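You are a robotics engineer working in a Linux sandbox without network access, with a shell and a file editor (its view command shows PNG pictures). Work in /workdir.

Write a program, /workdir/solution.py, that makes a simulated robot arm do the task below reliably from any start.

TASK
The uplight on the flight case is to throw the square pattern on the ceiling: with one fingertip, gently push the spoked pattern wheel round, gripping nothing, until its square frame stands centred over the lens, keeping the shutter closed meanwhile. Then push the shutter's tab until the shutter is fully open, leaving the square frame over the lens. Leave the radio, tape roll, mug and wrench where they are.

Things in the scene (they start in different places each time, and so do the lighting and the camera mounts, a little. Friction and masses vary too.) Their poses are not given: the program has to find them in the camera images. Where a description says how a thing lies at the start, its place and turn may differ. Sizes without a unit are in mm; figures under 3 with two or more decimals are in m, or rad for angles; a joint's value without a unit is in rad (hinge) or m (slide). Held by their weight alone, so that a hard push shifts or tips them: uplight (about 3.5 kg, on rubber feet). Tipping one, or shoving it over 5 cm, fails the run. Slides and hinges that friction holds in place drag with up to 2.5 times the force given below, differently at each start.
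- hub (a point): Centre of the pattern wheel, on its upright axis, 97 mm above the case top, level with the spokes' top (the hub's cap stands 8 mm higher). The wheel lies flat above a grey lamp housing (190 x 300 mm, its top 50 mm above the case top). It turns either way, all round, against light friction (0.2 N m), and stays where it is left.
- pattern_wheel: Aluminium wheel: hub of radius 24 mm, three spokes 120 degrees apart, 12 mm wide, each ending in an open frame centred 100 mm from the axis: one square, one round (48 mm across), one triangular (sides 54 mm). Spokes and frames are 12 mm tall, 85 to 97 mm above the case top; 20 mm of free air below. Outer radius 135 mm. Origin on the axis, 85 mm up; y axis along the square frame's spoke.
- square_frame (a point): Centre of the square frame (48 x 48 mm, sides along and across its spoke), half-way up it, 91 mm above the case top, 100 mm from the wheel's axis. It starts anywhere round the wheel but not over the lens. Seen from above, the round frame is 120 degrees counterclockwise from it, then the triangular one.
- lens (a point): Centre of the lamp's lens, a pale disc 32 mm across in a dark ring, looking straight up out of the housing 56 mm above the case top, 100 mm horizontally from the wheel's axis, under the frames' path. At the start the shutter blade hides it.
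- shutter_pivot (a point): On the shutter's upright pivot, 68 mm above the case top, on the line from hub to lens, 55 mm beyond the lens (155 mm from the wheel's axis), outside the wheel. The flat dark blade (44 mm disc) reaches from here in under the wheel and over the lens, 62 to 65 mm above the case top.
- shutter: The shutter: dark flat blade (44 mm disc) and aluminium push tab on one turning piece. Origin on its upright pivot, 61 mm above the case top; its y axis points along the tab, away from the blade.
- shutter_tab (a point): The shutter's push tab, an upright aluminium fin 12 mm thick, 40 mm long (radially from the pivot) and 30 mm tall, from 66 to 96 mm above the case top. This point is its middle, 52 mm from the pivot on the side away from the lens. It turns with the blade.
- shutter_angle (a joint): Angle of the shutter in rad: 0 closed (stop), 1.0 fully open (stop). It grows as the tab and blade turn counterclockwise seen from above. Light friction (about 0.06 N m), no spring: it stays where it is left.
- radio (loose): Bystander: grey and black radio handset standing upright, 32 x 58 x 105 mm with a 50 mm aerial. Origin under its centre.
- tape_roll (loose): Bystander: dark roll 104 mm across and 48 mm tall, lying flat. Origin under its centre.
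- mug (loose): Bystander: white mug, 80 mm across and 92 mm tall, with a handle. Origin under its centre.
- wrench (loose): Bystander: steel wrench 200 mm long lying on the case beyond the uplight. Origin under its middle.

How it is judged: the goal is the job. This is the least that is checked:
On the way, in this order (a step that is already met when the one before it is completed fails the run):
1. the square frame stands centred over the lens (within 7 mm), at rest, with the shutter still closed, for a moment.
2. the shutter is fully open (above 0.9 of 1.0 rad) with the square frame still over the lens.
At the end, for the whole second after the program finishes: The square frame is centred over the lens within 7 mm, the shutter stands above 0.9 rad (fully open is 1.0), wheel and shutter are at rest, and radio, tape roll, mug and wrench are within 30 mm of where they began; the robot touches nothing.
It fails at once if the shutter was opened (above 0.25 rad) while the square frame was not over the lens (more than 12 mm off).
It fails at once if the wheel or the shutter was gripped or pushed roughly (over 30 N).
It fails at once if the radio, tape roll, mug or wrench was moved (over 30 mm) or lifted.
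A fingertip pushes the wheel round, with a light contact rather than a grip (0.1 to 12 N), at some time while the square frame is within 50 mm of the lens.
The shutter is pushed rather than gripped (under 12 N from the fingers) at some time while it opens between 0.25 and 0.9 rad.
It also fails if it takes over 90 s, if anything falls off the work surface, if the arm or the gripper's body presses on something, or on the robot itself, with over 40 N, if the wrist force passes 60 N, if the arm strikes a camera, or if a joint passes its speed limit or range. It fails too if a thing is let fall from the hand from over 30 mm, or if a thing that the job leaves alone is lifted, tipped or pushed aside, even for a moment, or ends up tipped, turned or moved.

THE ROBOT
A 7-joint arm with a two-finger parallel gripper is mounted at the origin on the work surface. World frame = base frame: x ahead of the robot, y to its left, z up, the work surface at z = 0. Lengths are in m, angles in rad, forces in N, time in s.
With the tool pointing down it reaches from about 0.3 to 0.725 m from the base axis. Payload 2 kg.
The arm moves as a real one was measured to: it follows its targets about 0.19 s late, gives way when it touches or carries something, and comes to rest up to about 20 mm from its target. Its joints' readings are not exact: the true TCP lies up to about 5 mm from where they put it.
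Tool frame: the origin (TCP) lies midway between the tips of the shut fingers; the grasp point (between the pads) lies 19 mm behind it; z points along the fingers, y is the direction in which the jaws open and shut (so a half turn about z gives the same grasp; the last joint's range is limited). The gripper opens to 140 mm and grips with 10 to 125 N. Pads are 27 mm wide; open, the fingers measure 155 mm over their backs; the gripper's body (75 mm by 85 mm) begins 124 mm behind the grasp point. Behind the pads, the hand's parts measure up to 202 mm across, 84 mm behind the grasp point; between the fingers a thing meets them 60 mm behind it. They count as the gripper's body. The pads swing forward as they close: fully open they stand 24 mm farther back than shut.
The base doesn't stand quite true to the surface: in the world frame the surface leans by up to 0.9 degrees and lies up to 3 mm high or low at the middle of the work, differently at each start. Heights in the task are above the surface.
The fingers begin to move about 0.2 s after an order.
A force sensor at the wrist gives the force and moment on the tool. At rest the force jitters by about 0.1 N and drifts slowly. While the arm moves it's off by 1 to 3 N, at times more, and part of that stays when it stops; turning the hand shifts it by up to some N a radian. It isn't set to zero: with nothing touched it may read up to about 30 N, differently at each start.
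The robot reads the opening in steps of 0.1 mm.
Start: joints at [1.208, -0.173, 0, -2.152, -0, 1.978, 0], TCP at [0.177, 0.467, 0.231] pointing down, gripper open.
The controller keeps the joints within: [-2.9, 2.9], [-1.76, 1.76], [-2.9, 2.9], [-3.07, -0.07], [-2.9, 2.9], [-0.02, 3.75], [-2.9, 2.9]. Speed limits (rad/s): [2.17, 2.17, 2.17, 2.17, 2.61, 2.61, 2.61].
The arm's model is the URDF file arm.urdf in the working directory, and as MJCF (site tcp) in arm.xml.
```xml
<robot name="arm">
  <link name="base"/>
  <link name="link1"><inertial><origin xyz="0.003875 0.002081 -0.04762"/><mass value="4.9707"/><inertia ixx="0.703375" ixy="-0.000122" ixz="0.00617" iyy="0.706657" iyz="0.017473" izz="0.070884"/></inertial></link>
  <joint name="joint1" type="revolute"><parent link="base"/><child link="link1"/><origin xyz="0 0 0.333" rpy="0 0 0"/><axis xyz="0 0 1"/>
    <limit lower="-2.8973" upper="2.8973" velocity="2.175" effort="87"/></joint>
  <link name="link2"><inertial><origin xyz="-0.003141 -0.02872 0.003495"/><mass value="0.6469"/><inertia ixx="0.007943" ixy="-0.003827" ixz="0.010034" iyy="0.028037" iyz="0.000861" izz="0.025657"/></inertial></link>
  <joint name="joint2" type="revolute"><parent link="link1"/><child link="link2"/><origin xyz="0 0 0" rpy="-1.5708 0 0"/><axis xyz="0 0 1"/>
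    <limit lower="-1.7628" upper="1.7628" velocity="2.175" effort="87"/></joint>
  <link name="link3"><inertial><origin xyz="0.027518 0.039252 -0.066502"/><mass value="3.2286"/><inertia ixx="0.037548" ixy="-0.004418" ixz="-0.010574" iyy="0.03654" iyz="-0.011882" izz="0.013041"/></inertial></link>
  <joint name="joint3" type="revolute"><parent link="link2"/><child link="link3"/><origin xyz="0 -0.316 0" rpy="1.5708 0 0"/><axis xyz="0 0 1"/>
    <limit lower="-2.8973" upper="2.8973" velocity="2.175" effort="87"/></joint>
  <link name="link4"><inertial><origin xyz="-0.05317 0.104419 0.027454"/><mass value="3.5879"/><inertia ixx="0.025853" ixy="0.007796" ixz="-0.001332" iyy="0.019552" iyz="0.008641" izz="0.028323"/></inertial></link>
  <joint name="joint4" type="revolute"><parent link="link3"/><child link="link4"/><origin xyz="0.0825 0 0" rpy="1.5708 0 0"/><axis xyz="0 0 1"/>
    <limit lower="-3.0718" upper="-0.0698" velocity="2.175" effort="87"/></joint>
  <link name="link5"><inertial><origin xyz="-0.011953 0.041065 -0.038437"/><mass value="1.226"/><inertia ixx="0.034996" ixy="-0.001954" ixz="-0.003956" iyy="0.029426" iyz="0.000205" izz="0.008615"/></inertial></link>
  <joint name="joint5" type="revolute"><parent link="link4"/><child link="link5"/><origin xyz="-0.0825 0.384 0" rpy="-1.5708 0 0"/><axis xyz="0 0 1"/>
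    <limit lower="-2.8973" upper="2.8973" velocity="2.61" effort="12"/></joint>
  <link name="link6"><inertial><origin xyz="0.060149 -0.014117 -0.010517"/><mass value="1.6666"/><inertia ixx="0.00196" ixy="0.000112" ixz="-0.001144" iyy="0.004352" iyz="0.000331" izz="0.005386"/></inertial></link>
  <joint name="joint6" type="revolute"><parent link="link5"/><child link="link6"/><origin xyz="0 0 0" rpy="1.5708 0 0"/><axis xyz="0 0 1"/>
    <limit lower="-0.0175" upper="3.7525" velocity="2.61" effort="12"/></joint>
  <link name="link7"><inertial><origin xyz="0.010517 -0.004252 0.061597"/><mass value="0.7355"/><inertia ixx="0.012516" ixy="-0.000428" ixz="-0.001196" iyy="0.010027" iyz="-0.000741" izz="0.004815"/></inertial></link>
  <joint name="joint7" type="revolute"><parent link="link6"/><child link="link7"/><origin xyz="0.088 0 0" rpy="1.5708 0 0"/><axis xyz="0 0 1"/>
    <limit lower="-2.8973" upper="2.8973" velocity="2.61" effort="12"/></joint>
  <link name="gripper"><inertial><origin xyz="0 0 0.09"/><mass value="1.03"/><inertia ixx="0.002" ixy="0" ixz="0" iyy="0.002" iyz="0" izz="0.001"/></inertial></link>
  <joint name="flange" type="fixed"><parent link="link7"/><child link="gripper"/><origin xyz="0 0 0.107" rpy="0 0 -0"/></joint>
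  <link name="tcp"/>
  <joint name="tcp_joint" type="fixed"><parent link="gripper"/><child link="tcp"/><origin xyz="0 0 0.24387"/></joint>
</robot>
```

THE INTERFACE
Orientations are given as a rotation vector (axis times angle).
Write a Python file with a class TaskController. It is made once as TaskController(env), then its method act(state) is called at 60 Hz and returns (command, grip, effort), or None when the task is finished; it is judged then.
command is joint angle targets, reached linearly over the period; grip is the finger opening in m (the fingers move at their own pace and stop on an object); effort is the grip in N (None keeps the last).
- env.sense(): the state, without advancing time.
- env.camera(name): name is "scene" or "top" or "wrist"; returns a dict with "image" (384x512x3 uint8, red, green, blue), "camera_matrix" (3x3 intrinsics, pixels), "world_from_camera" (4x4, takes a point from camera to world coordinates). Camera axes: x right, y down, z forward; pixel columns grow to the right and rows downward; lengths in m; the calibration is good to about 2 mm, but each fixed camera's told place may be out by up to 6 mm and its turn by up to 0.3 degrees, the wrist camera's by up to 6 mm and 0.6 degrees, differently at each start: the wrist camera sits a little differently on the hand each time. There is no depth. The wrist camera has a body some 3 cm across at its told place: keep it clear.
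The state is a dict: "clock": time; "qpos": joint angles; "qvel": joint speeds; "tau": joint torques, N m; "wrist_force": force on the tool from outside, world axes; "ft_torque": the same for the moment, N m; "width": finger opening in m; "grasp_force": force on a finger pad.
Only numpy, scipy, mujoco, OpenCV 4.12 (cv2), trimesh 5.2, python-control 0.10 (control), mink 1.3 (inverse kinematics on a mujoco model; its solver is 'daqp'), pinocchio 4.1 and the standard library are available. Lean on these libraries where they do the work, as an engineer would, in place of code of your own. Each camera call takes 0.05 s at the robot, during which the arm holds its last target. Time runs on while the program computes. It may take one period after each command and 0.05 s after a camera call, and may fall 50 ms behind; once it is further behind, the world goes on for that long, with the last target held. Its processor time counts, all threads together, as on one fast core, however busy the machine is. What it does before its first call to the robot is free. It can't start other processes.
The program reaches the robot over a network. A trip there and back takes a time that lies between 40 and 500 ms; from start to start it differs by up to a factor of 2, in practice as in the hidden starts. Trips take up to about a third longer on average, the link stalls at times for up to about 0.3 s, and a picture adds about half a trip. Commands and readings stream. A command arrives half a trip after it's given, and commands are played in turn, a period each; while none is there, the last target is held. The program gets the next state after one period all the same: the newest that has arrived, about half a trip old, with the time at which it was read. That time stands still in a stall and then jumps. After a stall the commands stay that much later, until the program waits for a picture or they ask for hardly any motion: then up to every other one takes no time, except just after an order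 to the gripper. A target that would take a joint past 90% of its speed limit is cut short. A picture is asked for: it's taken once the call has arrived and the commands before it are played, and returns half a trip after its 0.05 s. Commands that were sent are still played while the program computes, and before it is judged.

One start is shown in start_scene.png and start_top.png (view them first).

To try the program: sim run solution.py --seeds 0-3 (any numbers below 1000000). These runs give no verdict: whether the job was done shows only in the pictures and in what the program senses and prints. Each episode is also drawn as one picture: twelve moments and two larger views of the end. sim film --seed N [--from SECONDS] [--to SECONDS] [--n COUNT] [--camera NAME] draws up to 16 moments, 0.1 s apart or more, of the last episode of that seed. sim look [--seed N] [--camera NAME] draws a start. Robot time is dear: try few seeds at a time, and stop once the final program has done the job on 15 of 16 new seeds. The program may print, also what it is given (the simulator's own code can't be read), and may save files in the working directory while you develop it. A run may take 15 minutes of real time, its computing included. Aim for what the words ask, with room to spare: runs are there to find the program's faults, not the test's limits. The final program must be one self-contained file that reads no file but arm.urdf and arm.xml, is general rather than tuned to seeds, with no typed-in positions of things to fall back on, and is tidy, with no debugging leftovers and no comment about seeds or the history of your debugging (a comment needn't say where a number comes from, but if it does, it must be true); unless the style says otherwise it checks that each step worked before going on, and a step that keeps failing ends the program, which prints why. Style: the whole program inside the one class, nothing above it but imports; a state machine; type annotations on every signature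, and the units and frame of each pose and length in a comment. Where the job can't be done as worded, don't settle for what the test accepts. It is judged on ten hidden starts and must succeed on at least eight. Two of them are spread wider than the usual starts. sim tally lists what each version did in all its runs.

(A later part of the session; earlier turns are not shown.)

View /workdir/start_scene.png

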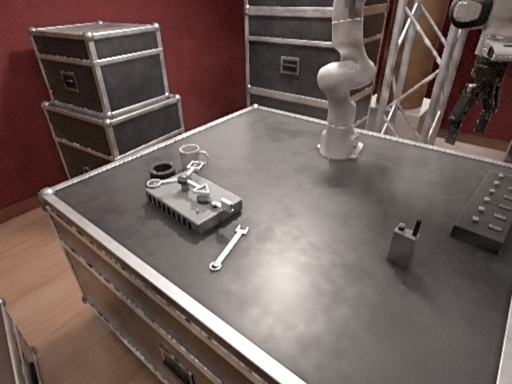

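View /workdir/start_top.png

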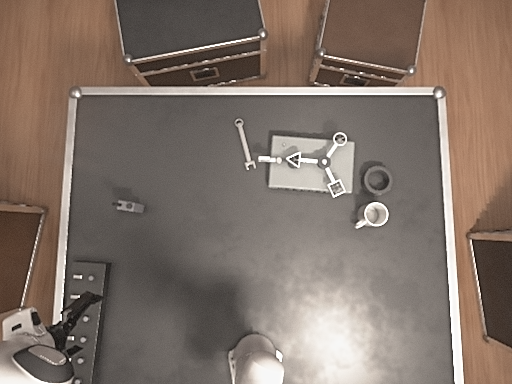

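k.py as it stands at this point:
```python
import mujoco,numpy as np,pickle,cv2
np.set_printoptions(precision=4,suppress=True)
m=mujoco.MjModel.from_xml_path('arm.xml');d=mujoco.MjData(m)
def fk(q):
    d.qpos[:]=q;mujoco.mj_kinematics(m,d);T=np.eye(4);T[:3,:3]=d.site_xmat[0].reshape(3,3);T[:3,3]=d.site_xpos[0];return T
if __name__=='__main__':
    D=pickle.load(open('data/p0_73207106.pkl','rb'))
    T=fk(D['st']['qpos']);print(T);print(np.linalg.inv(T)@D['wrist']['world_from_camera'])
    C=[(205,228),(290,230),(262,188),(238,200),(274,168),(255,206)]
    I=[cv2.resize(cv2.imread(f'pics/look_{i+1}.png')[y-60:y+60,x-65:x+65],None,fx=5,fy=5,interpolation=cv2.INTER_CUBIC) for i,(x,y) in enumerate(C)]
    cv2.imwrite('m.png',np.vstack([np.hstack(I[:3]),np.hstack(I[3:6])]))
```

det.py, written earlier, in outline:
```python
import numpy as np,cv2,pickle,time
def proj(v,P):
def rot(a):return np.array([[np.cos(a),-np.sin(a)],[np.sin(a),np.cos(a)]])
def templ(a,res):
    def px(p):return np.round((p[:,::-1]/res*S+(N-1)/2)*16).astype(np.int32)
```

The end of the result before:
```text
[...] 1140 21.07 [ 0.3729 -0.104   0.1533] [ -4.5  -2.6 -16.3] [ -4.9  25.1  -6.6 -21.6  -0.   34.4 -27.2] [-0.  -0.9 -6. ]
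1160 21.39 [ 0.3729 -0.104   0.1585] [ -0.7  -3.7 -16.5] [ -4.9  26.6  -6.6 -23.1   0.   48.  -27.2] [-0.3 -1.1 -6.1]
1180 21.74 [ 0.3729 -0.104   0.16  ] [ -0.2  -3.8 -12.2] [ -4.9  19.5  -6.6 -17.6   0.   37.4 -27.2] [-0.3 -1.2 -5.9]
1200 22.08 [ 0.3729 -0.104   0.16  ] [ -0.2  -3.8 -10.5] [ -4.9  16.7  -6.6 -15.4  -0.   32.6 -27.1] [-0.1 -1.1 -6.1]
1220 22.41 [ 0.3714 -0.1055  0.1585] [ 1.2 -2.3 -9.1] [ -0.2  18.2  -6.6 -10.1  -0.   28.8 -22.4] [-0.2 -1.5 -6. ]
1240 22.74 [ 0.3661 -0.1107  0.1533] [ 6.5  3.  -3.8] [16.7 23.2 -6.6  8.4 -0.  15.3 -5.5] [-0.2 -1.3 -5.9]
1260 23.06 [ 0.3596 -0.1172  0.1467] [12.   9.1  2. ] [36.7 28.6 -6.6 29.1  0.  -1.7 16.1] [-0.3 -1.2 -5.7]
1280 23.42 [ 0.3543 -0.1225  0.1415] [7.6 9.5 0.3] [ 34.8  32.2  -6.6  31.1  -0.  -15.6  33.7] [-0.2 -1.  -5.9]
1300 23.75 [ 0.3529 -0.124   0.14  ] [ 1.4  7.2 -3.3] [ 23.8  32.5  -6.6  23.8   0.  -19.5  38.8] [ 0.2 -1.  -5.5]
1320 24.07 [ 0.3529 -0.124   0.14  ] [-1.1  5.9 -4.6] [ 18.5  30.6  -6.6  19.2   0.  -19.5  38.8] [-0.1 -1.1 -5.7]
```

```bash
cd /workdir; cat > an2.py <<'E'
from k import *
from det import proj,rot
from scipy.optimize import least_squares
rows=[]
for f,c in (('0.48',(.482,.137)),('0.44',(.437,-.178))):
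    V,L=pickle.load(open(f'data/p1_{f}.pkl','rb'));R=[]
    for v in V:
        if v['name']=='scene':continue
        X,Y=np.meshgrid(c[0]+np.arange(-.2,.2,.001),c[1]+np.arange(-.15,.25,.001),indexing='ij')
        r=cv2.remap(v['image'][...,::-1],proj(v,np.stack([X,Y,X*0+.097],-1)).astype(np.float32),None,cv2.INTER_LINEAR)
        cv2.circle(r,(150,200),100,(0,0,255));cv2.circle(r,(150,200),24,(0,0,255));R.append(r)
    rows.append(np.hstack(R))
cv2.imwrite('m.png',np.vstack(rows))
# stiffness regression
for f in ('0.48','0.44'):
  V,L=pickle.load(open(f'data/p1_{f}.pkl','rb'))
  for dl in (4,6,8,10,12):
    A=[];b=[]
    for i in range(620,len(L)):
        s=L[i][0];e=L[i-dl][1]-s['qpos'];d.qpos[:]=s['qpos'];d.qvel[:]=0;mujoco.mj_forward(m,d);J=np.zeros((6,7));mujoco.mj_jacSite(m,d,J[:3],J[3:],0)
        Jf=np.zeros((6,7));mujoco.mj_jacBody(m,d,Jf[:3],Jf[3:],m.body('gripper').id)
        v=s['qvel'];P=Jf[:3].T@Jf[:3];Q=J[3:].T@J[3:]
        A.append(np.c_[np.diag(e),P@e,Q@e,-np.diag(v),-P@v,-Q@v,np.eye(7)]);b.append(s['tau']-d.qfrc_bias)
    A=np.vstack(A);b=np.concatenate(b);x=np.linalg.lstsq(A,b,rcond=None)[0];print(dl,(A@x-b).std(),b.reshape(-1,7).std(0),x.round(1))
E
python3 an2.py
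```

View /workdir/m.png

```text
4 0.11677606054152938 [0.8716 0.9593 0.584  0.9327 0.1217 0.5103 0.3147] [  42.3   34.3 -666.5   23.6  -67.3   28.6   15.6  310.9    3.9    7.7
   10.4  -30.     8.    -5.6    4.1    4.3   59.1    0.5   -0.1    0.1
    3.5    0.5   -0.     0.2   -0. ]
6 0.0881957237875492 [0.8716 0.9593 0.584  0.9327 0.1217 0.5103 0.3147] [  42.2   33.6 -505.4   24.6  -37.9   27.9   14.5  331.8    6.5    7.6
    9.4  -22.4    7.8   -5.1    3.9    3.4   55.4    1.1   -0.1    0.2
    2.7    0.4   -0.     0.2   -0. ]
8 0.060711404085055404 [0.8716 0.9593 0.584  0.9327 0.1217 0.5103 0.3147] [  41.7   32.5 -323.6   25.2  -16.3   27.    13.   354.5    9.5    7.1
    8.4  -15.9    7.3   -4.4    3.6    2.5   50.4    1.6   -0.1    0.3
    1.8    0.3   -0.     0.1    0. ]
10 0.036861556637041736 [0.8716 0.9593 0.584  0.9327 0.1217 0.5103 0.3147] [  41.    31.2 -131.1   25.5   -3.2   25.9   11.2  377.7   12.7    6.2
    7.4  -11.1    6.6   -3.6    3.     1.7   43.7    2.    -0.1    0.4
    0.8    0.2   -0.     0.1    0. ]
12 0.027807614597578904 [0.8716 0.9593 0.584  0.9327 0.1217 0.5103 0.3147] [ 40.   29.7  56.1  25.4   2.3  24.8   9.3 399.7  15.7   5.    6.3  -8.4
   5.7  -2.6   2.4   0.9  35.2   2.1  -0.1   0.4  -0.2   0.1   0.   -0.
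   0. ]
4 0.17404402766624366 [0.8583 0.7416 0.4933 0.8298 0.1729 0.4564 0.4656] [ 36.   30.2 -85.2  22.7  84.2  27.9  12.6 281.7   5.    9.9   9.5 -30.2
   7.9  11.5   5.3   3.6  48.6   1.   -0.2  -0.2   0.7   0.4  -0.    0.2
   0. ]
6 0.1490591286869174 [0.8583 0.7416 0.4933 0.8298 0.1729 0.4564 0.4656] [ 37.3  30.   -7.3  23.3  82.7  27.7  12.1 307.1   6.5   9.4   8.7 -28.7
   7.5   7.3   5.1   3.   50.9   1.3  -0.2  -0.2   0.2   0.3  -0.    0.1
   0. ]
8 0.12551534314249013 [0.8583 0.7416 0.4933 0.8298 0.1729 0.4564 0.4656] [ 38.3  29.7  70.   23.6  72.5  27.3  11.3 332.2   8.2   8.8   7.9 -26.6
   6.9   3.    4.6   2.3  51.2   1.6  -0.2  -0.1  -0.4   0.2  -0.    0.1
   0. ]
10 0.10475815341957215 [0.8583 0.7416 0.4933 0.8298 0.1729 0.4564 0.4656] [ 39.1  29.3 146.9  23.6  50.3  26.8  10.2 356.   10.    8.    7.  -24.
   6.1  -1.3   4.    1.7  49.3   1.7  -0.2  -0.   -0.9   0.1  -0.    0.1
   0. ]
12 0.08880487401465113 [0.8583 0.7416 0.4933 0.8298 0.1729 0.4564 0.4656] [ 39.8  28.8 219.1  23.2  13.6  26.1   9.  377.6  11.9   7.    6.1 -20.8
   5.1  -5.2   3.2   1.   45.2   1.8  -0.2   0.1  -1.4   0.   -0.    0.
   0. ]
```

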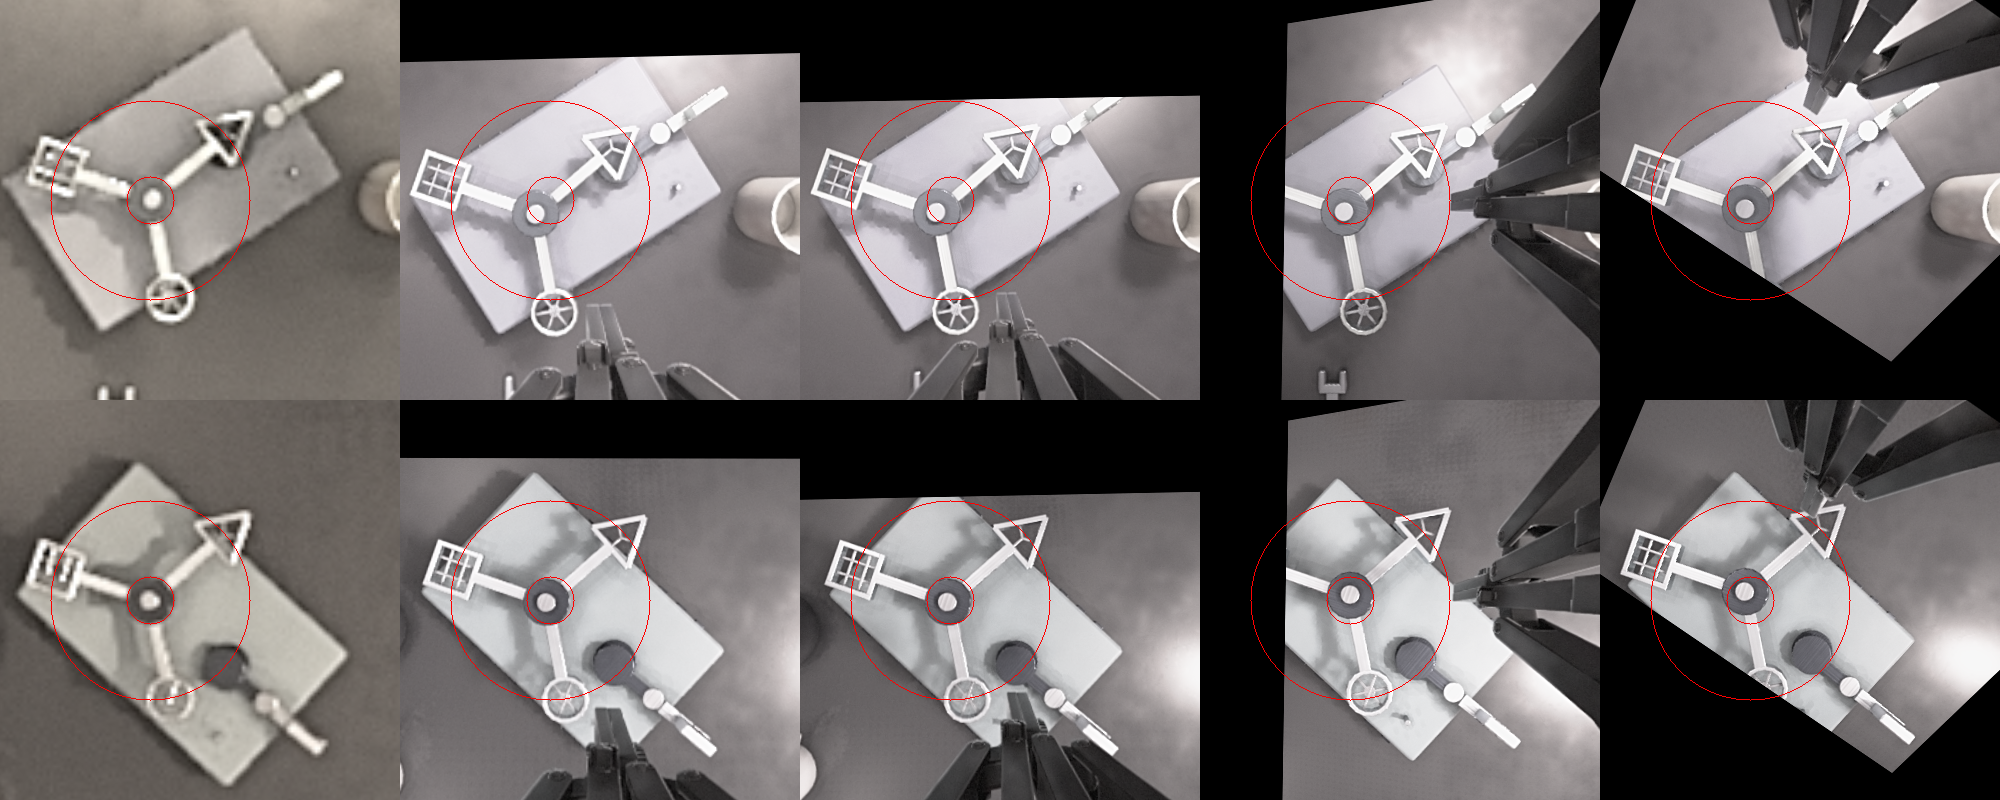

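```bash
cd /workdir; cat > an3.py <<'E'
from k import *
from det import proj,rot
import matplotlib;matplotlib.use('Agg');import matplotlib.pyplot as P
fig,ax=P.subplots(2,4,figsize=(18,8));ax=ax.ravel()
for f in ('0.48','0.44'):
    V,L=pickle.load(open(f'data/p1_{f}.pkl','rb'));T=[];Q=[]
    for s,_ in L:
        d.qpos[:]=s['qpos'];d.qvel[:]=s['qvel'];mujoco.mj_forward(m,d);T.append(s['tau']-d.qfrc_bias);Q.append(s['qvel'])
    T=np.array(T);Q=np.array(Q)
    for j in range(7):ax[j].plot(Q[:,j],T[:,j],'.',ms=2);ax[j].set_xlim(-.3,.3);ax[j].set_ylim(-2,2);ax[j].grid(True)
P.tight_layout();P.savefig('m2.png')
V,L=pickle.load(open('data/p1_0.44.pkl','rb'));W=[v for v in V if v['name']=='wrist']
fig,ax=P.subplots(2,2,figsize=(20,15));ax=ax.ravel()
for a,v,z,an,c in zip(ax,(W[1],W[3],W[0],W[3]),(.097,.097,.05,.071),(4.43,.76,.76,.76),((.4375,-.181),(.4295,-.183),(.4375,-.181),(.4295,-.183))):
    X,Y=np.meshgrid(np.arange(-.14,.24,.0004),np.arange(-.14,.14,.0004));p=np.stack([X,Y],-1)@rot(an).T+c
    r=cv2.remap(v['image'],proj(v,np.dstack([p,X*0+z])).astype(np.float32),None,cv2.INTER_CUBIC)
    a.imshow(r,origin='lower',extent=(-140,240,-140,140));a.set_xticks(range(-140,240,20));a.set_yticks(range(-140,140,20));a.grid(lw=.3,c='r')
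P.tight_layout();P.savefig('m.png')
E
python3 an3.py
```

View /workdir/m.png

View /workdir/m2.png

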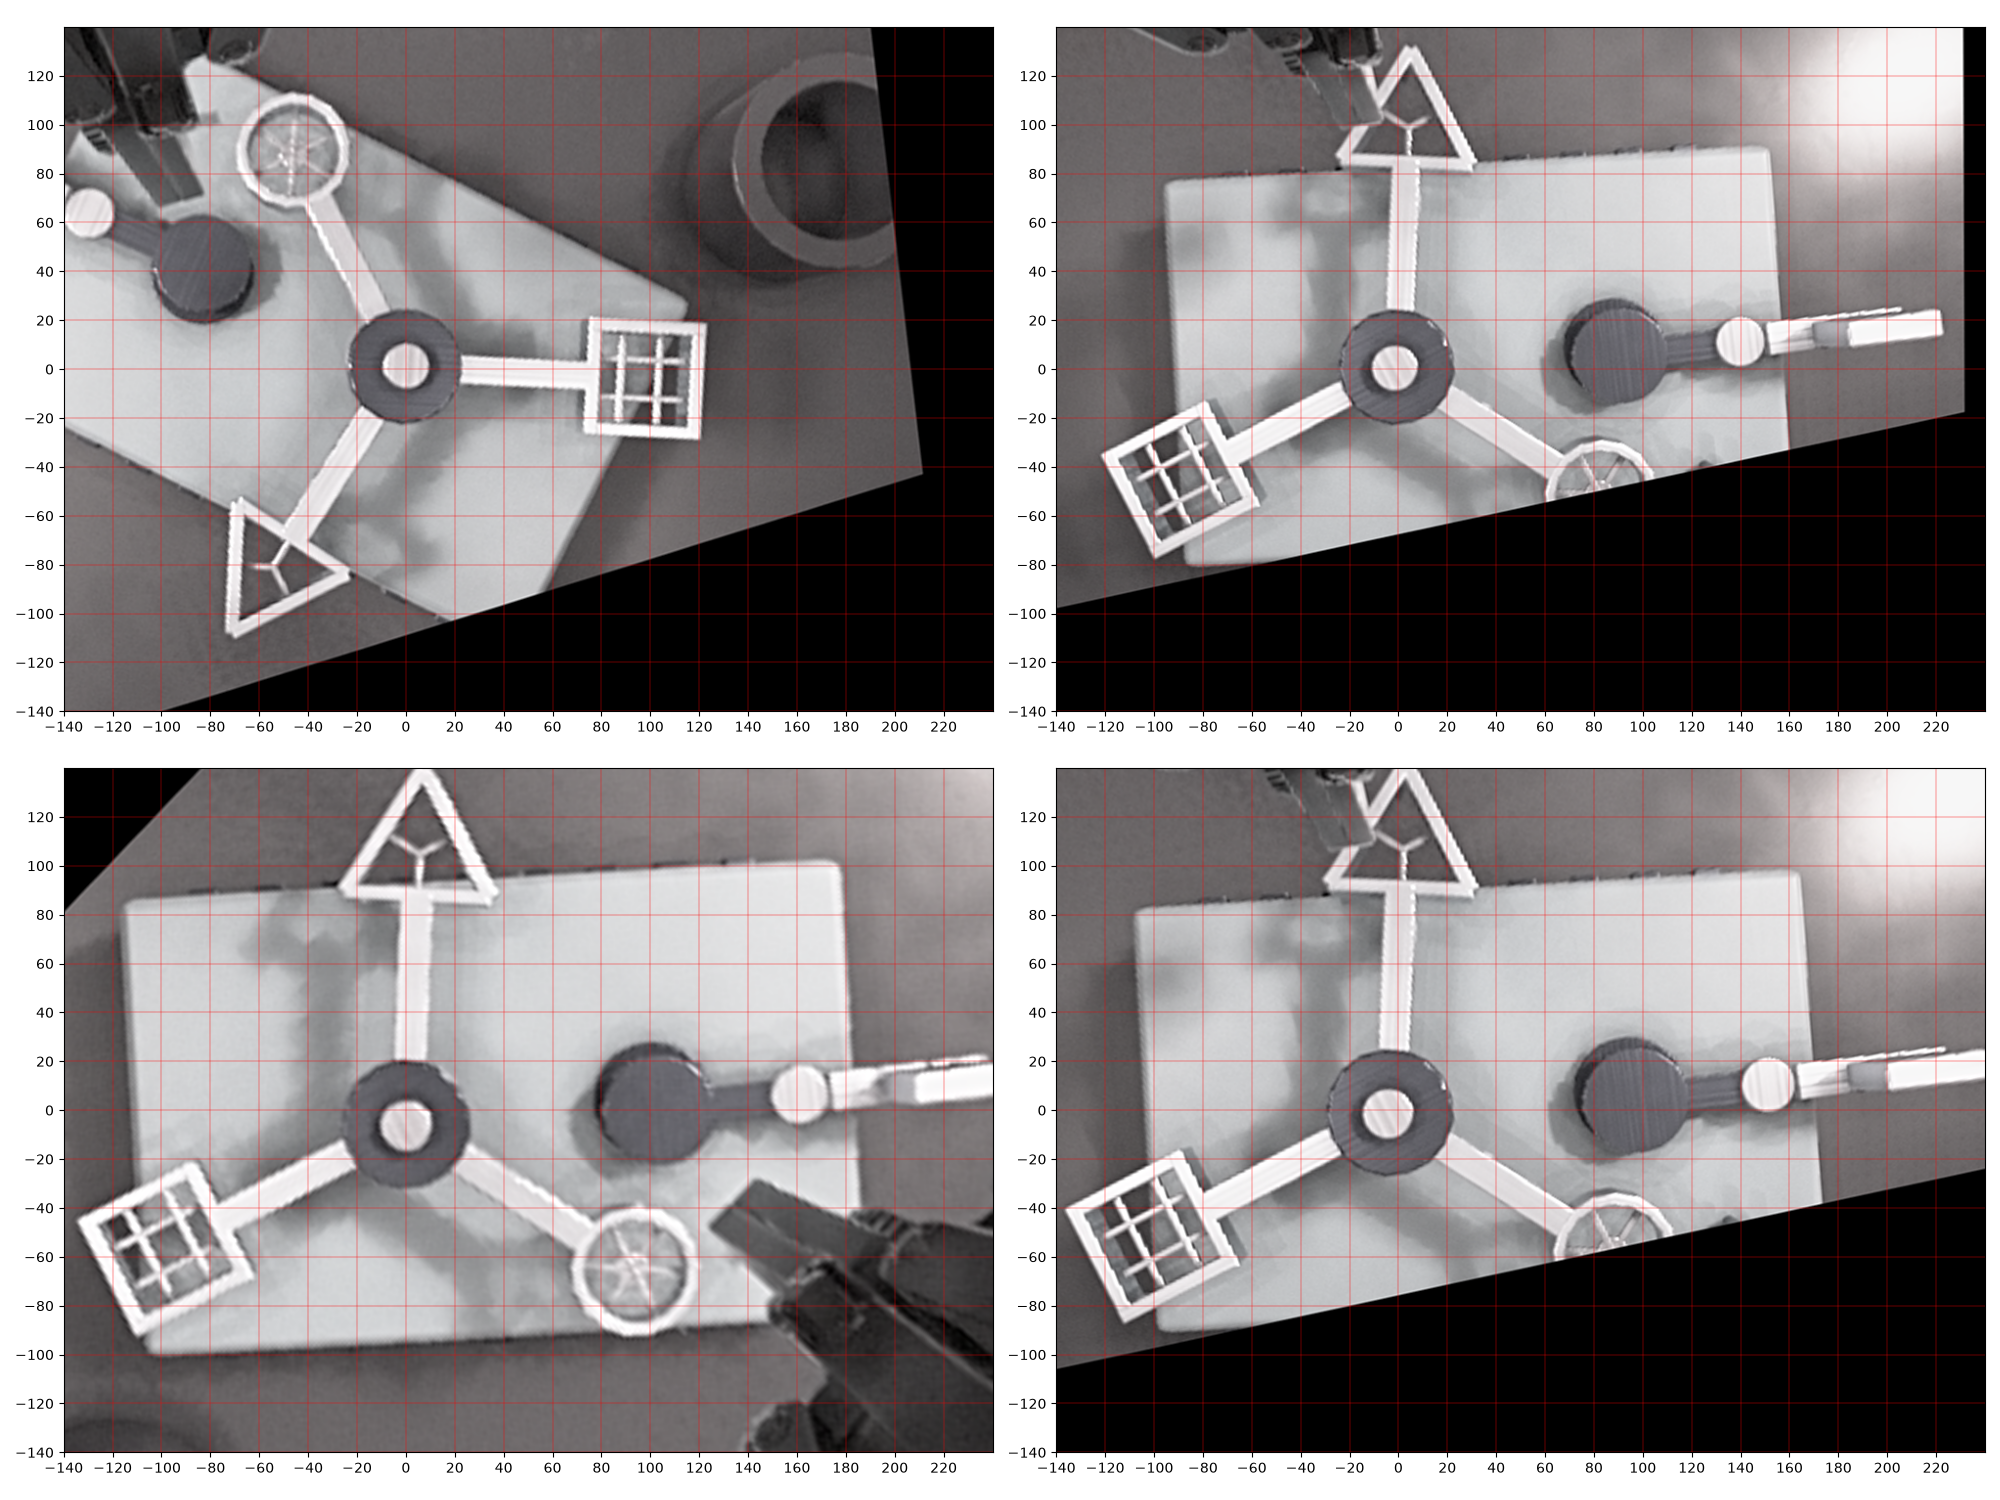

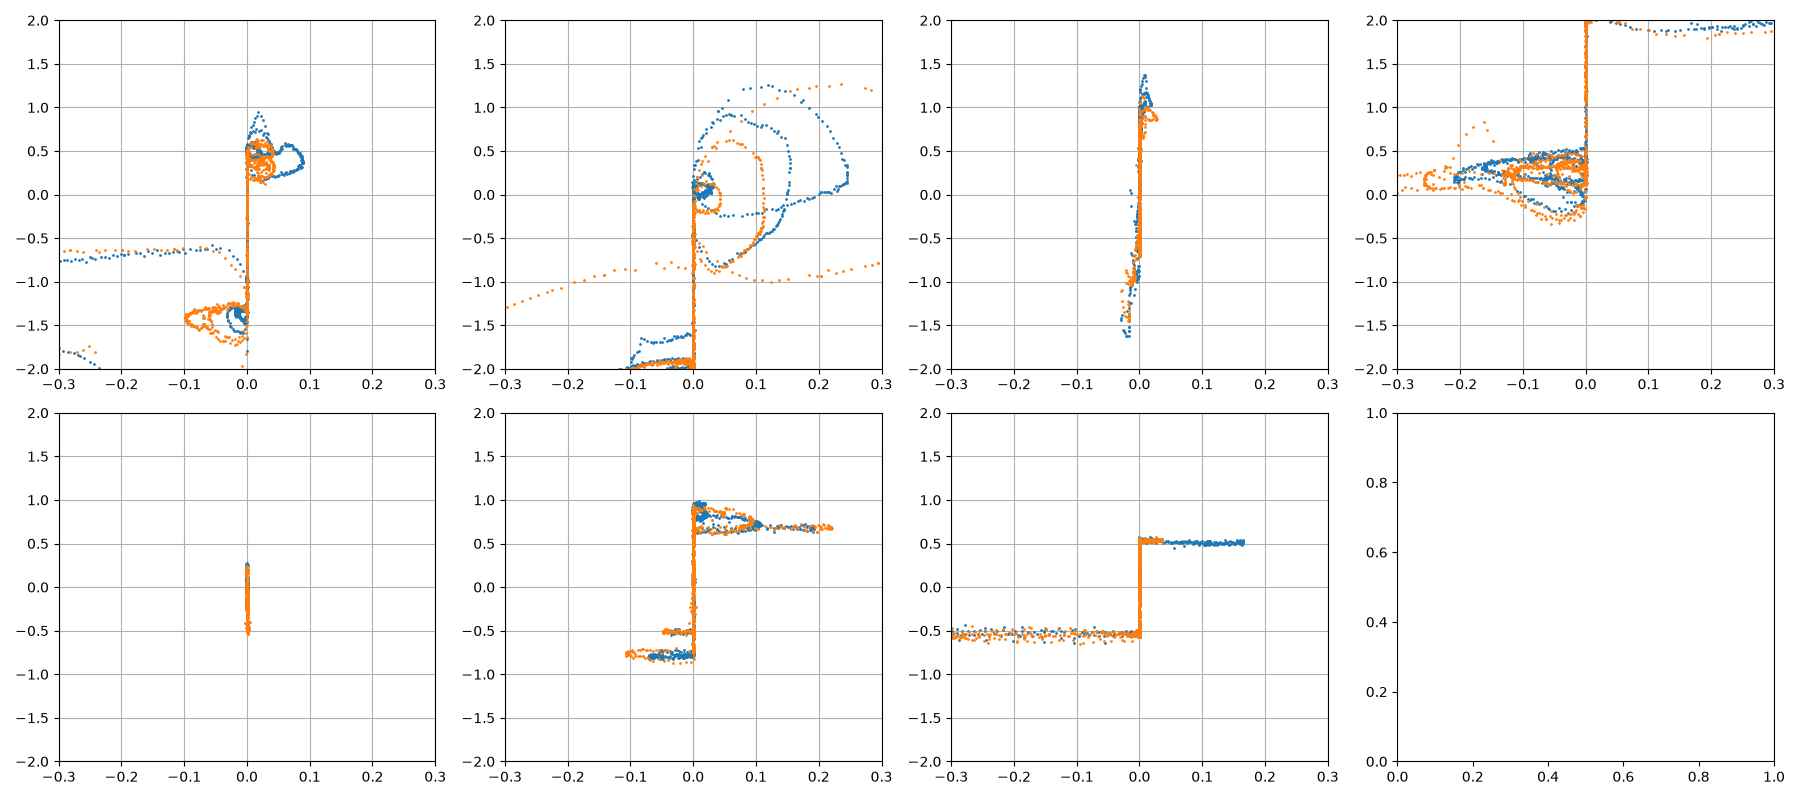

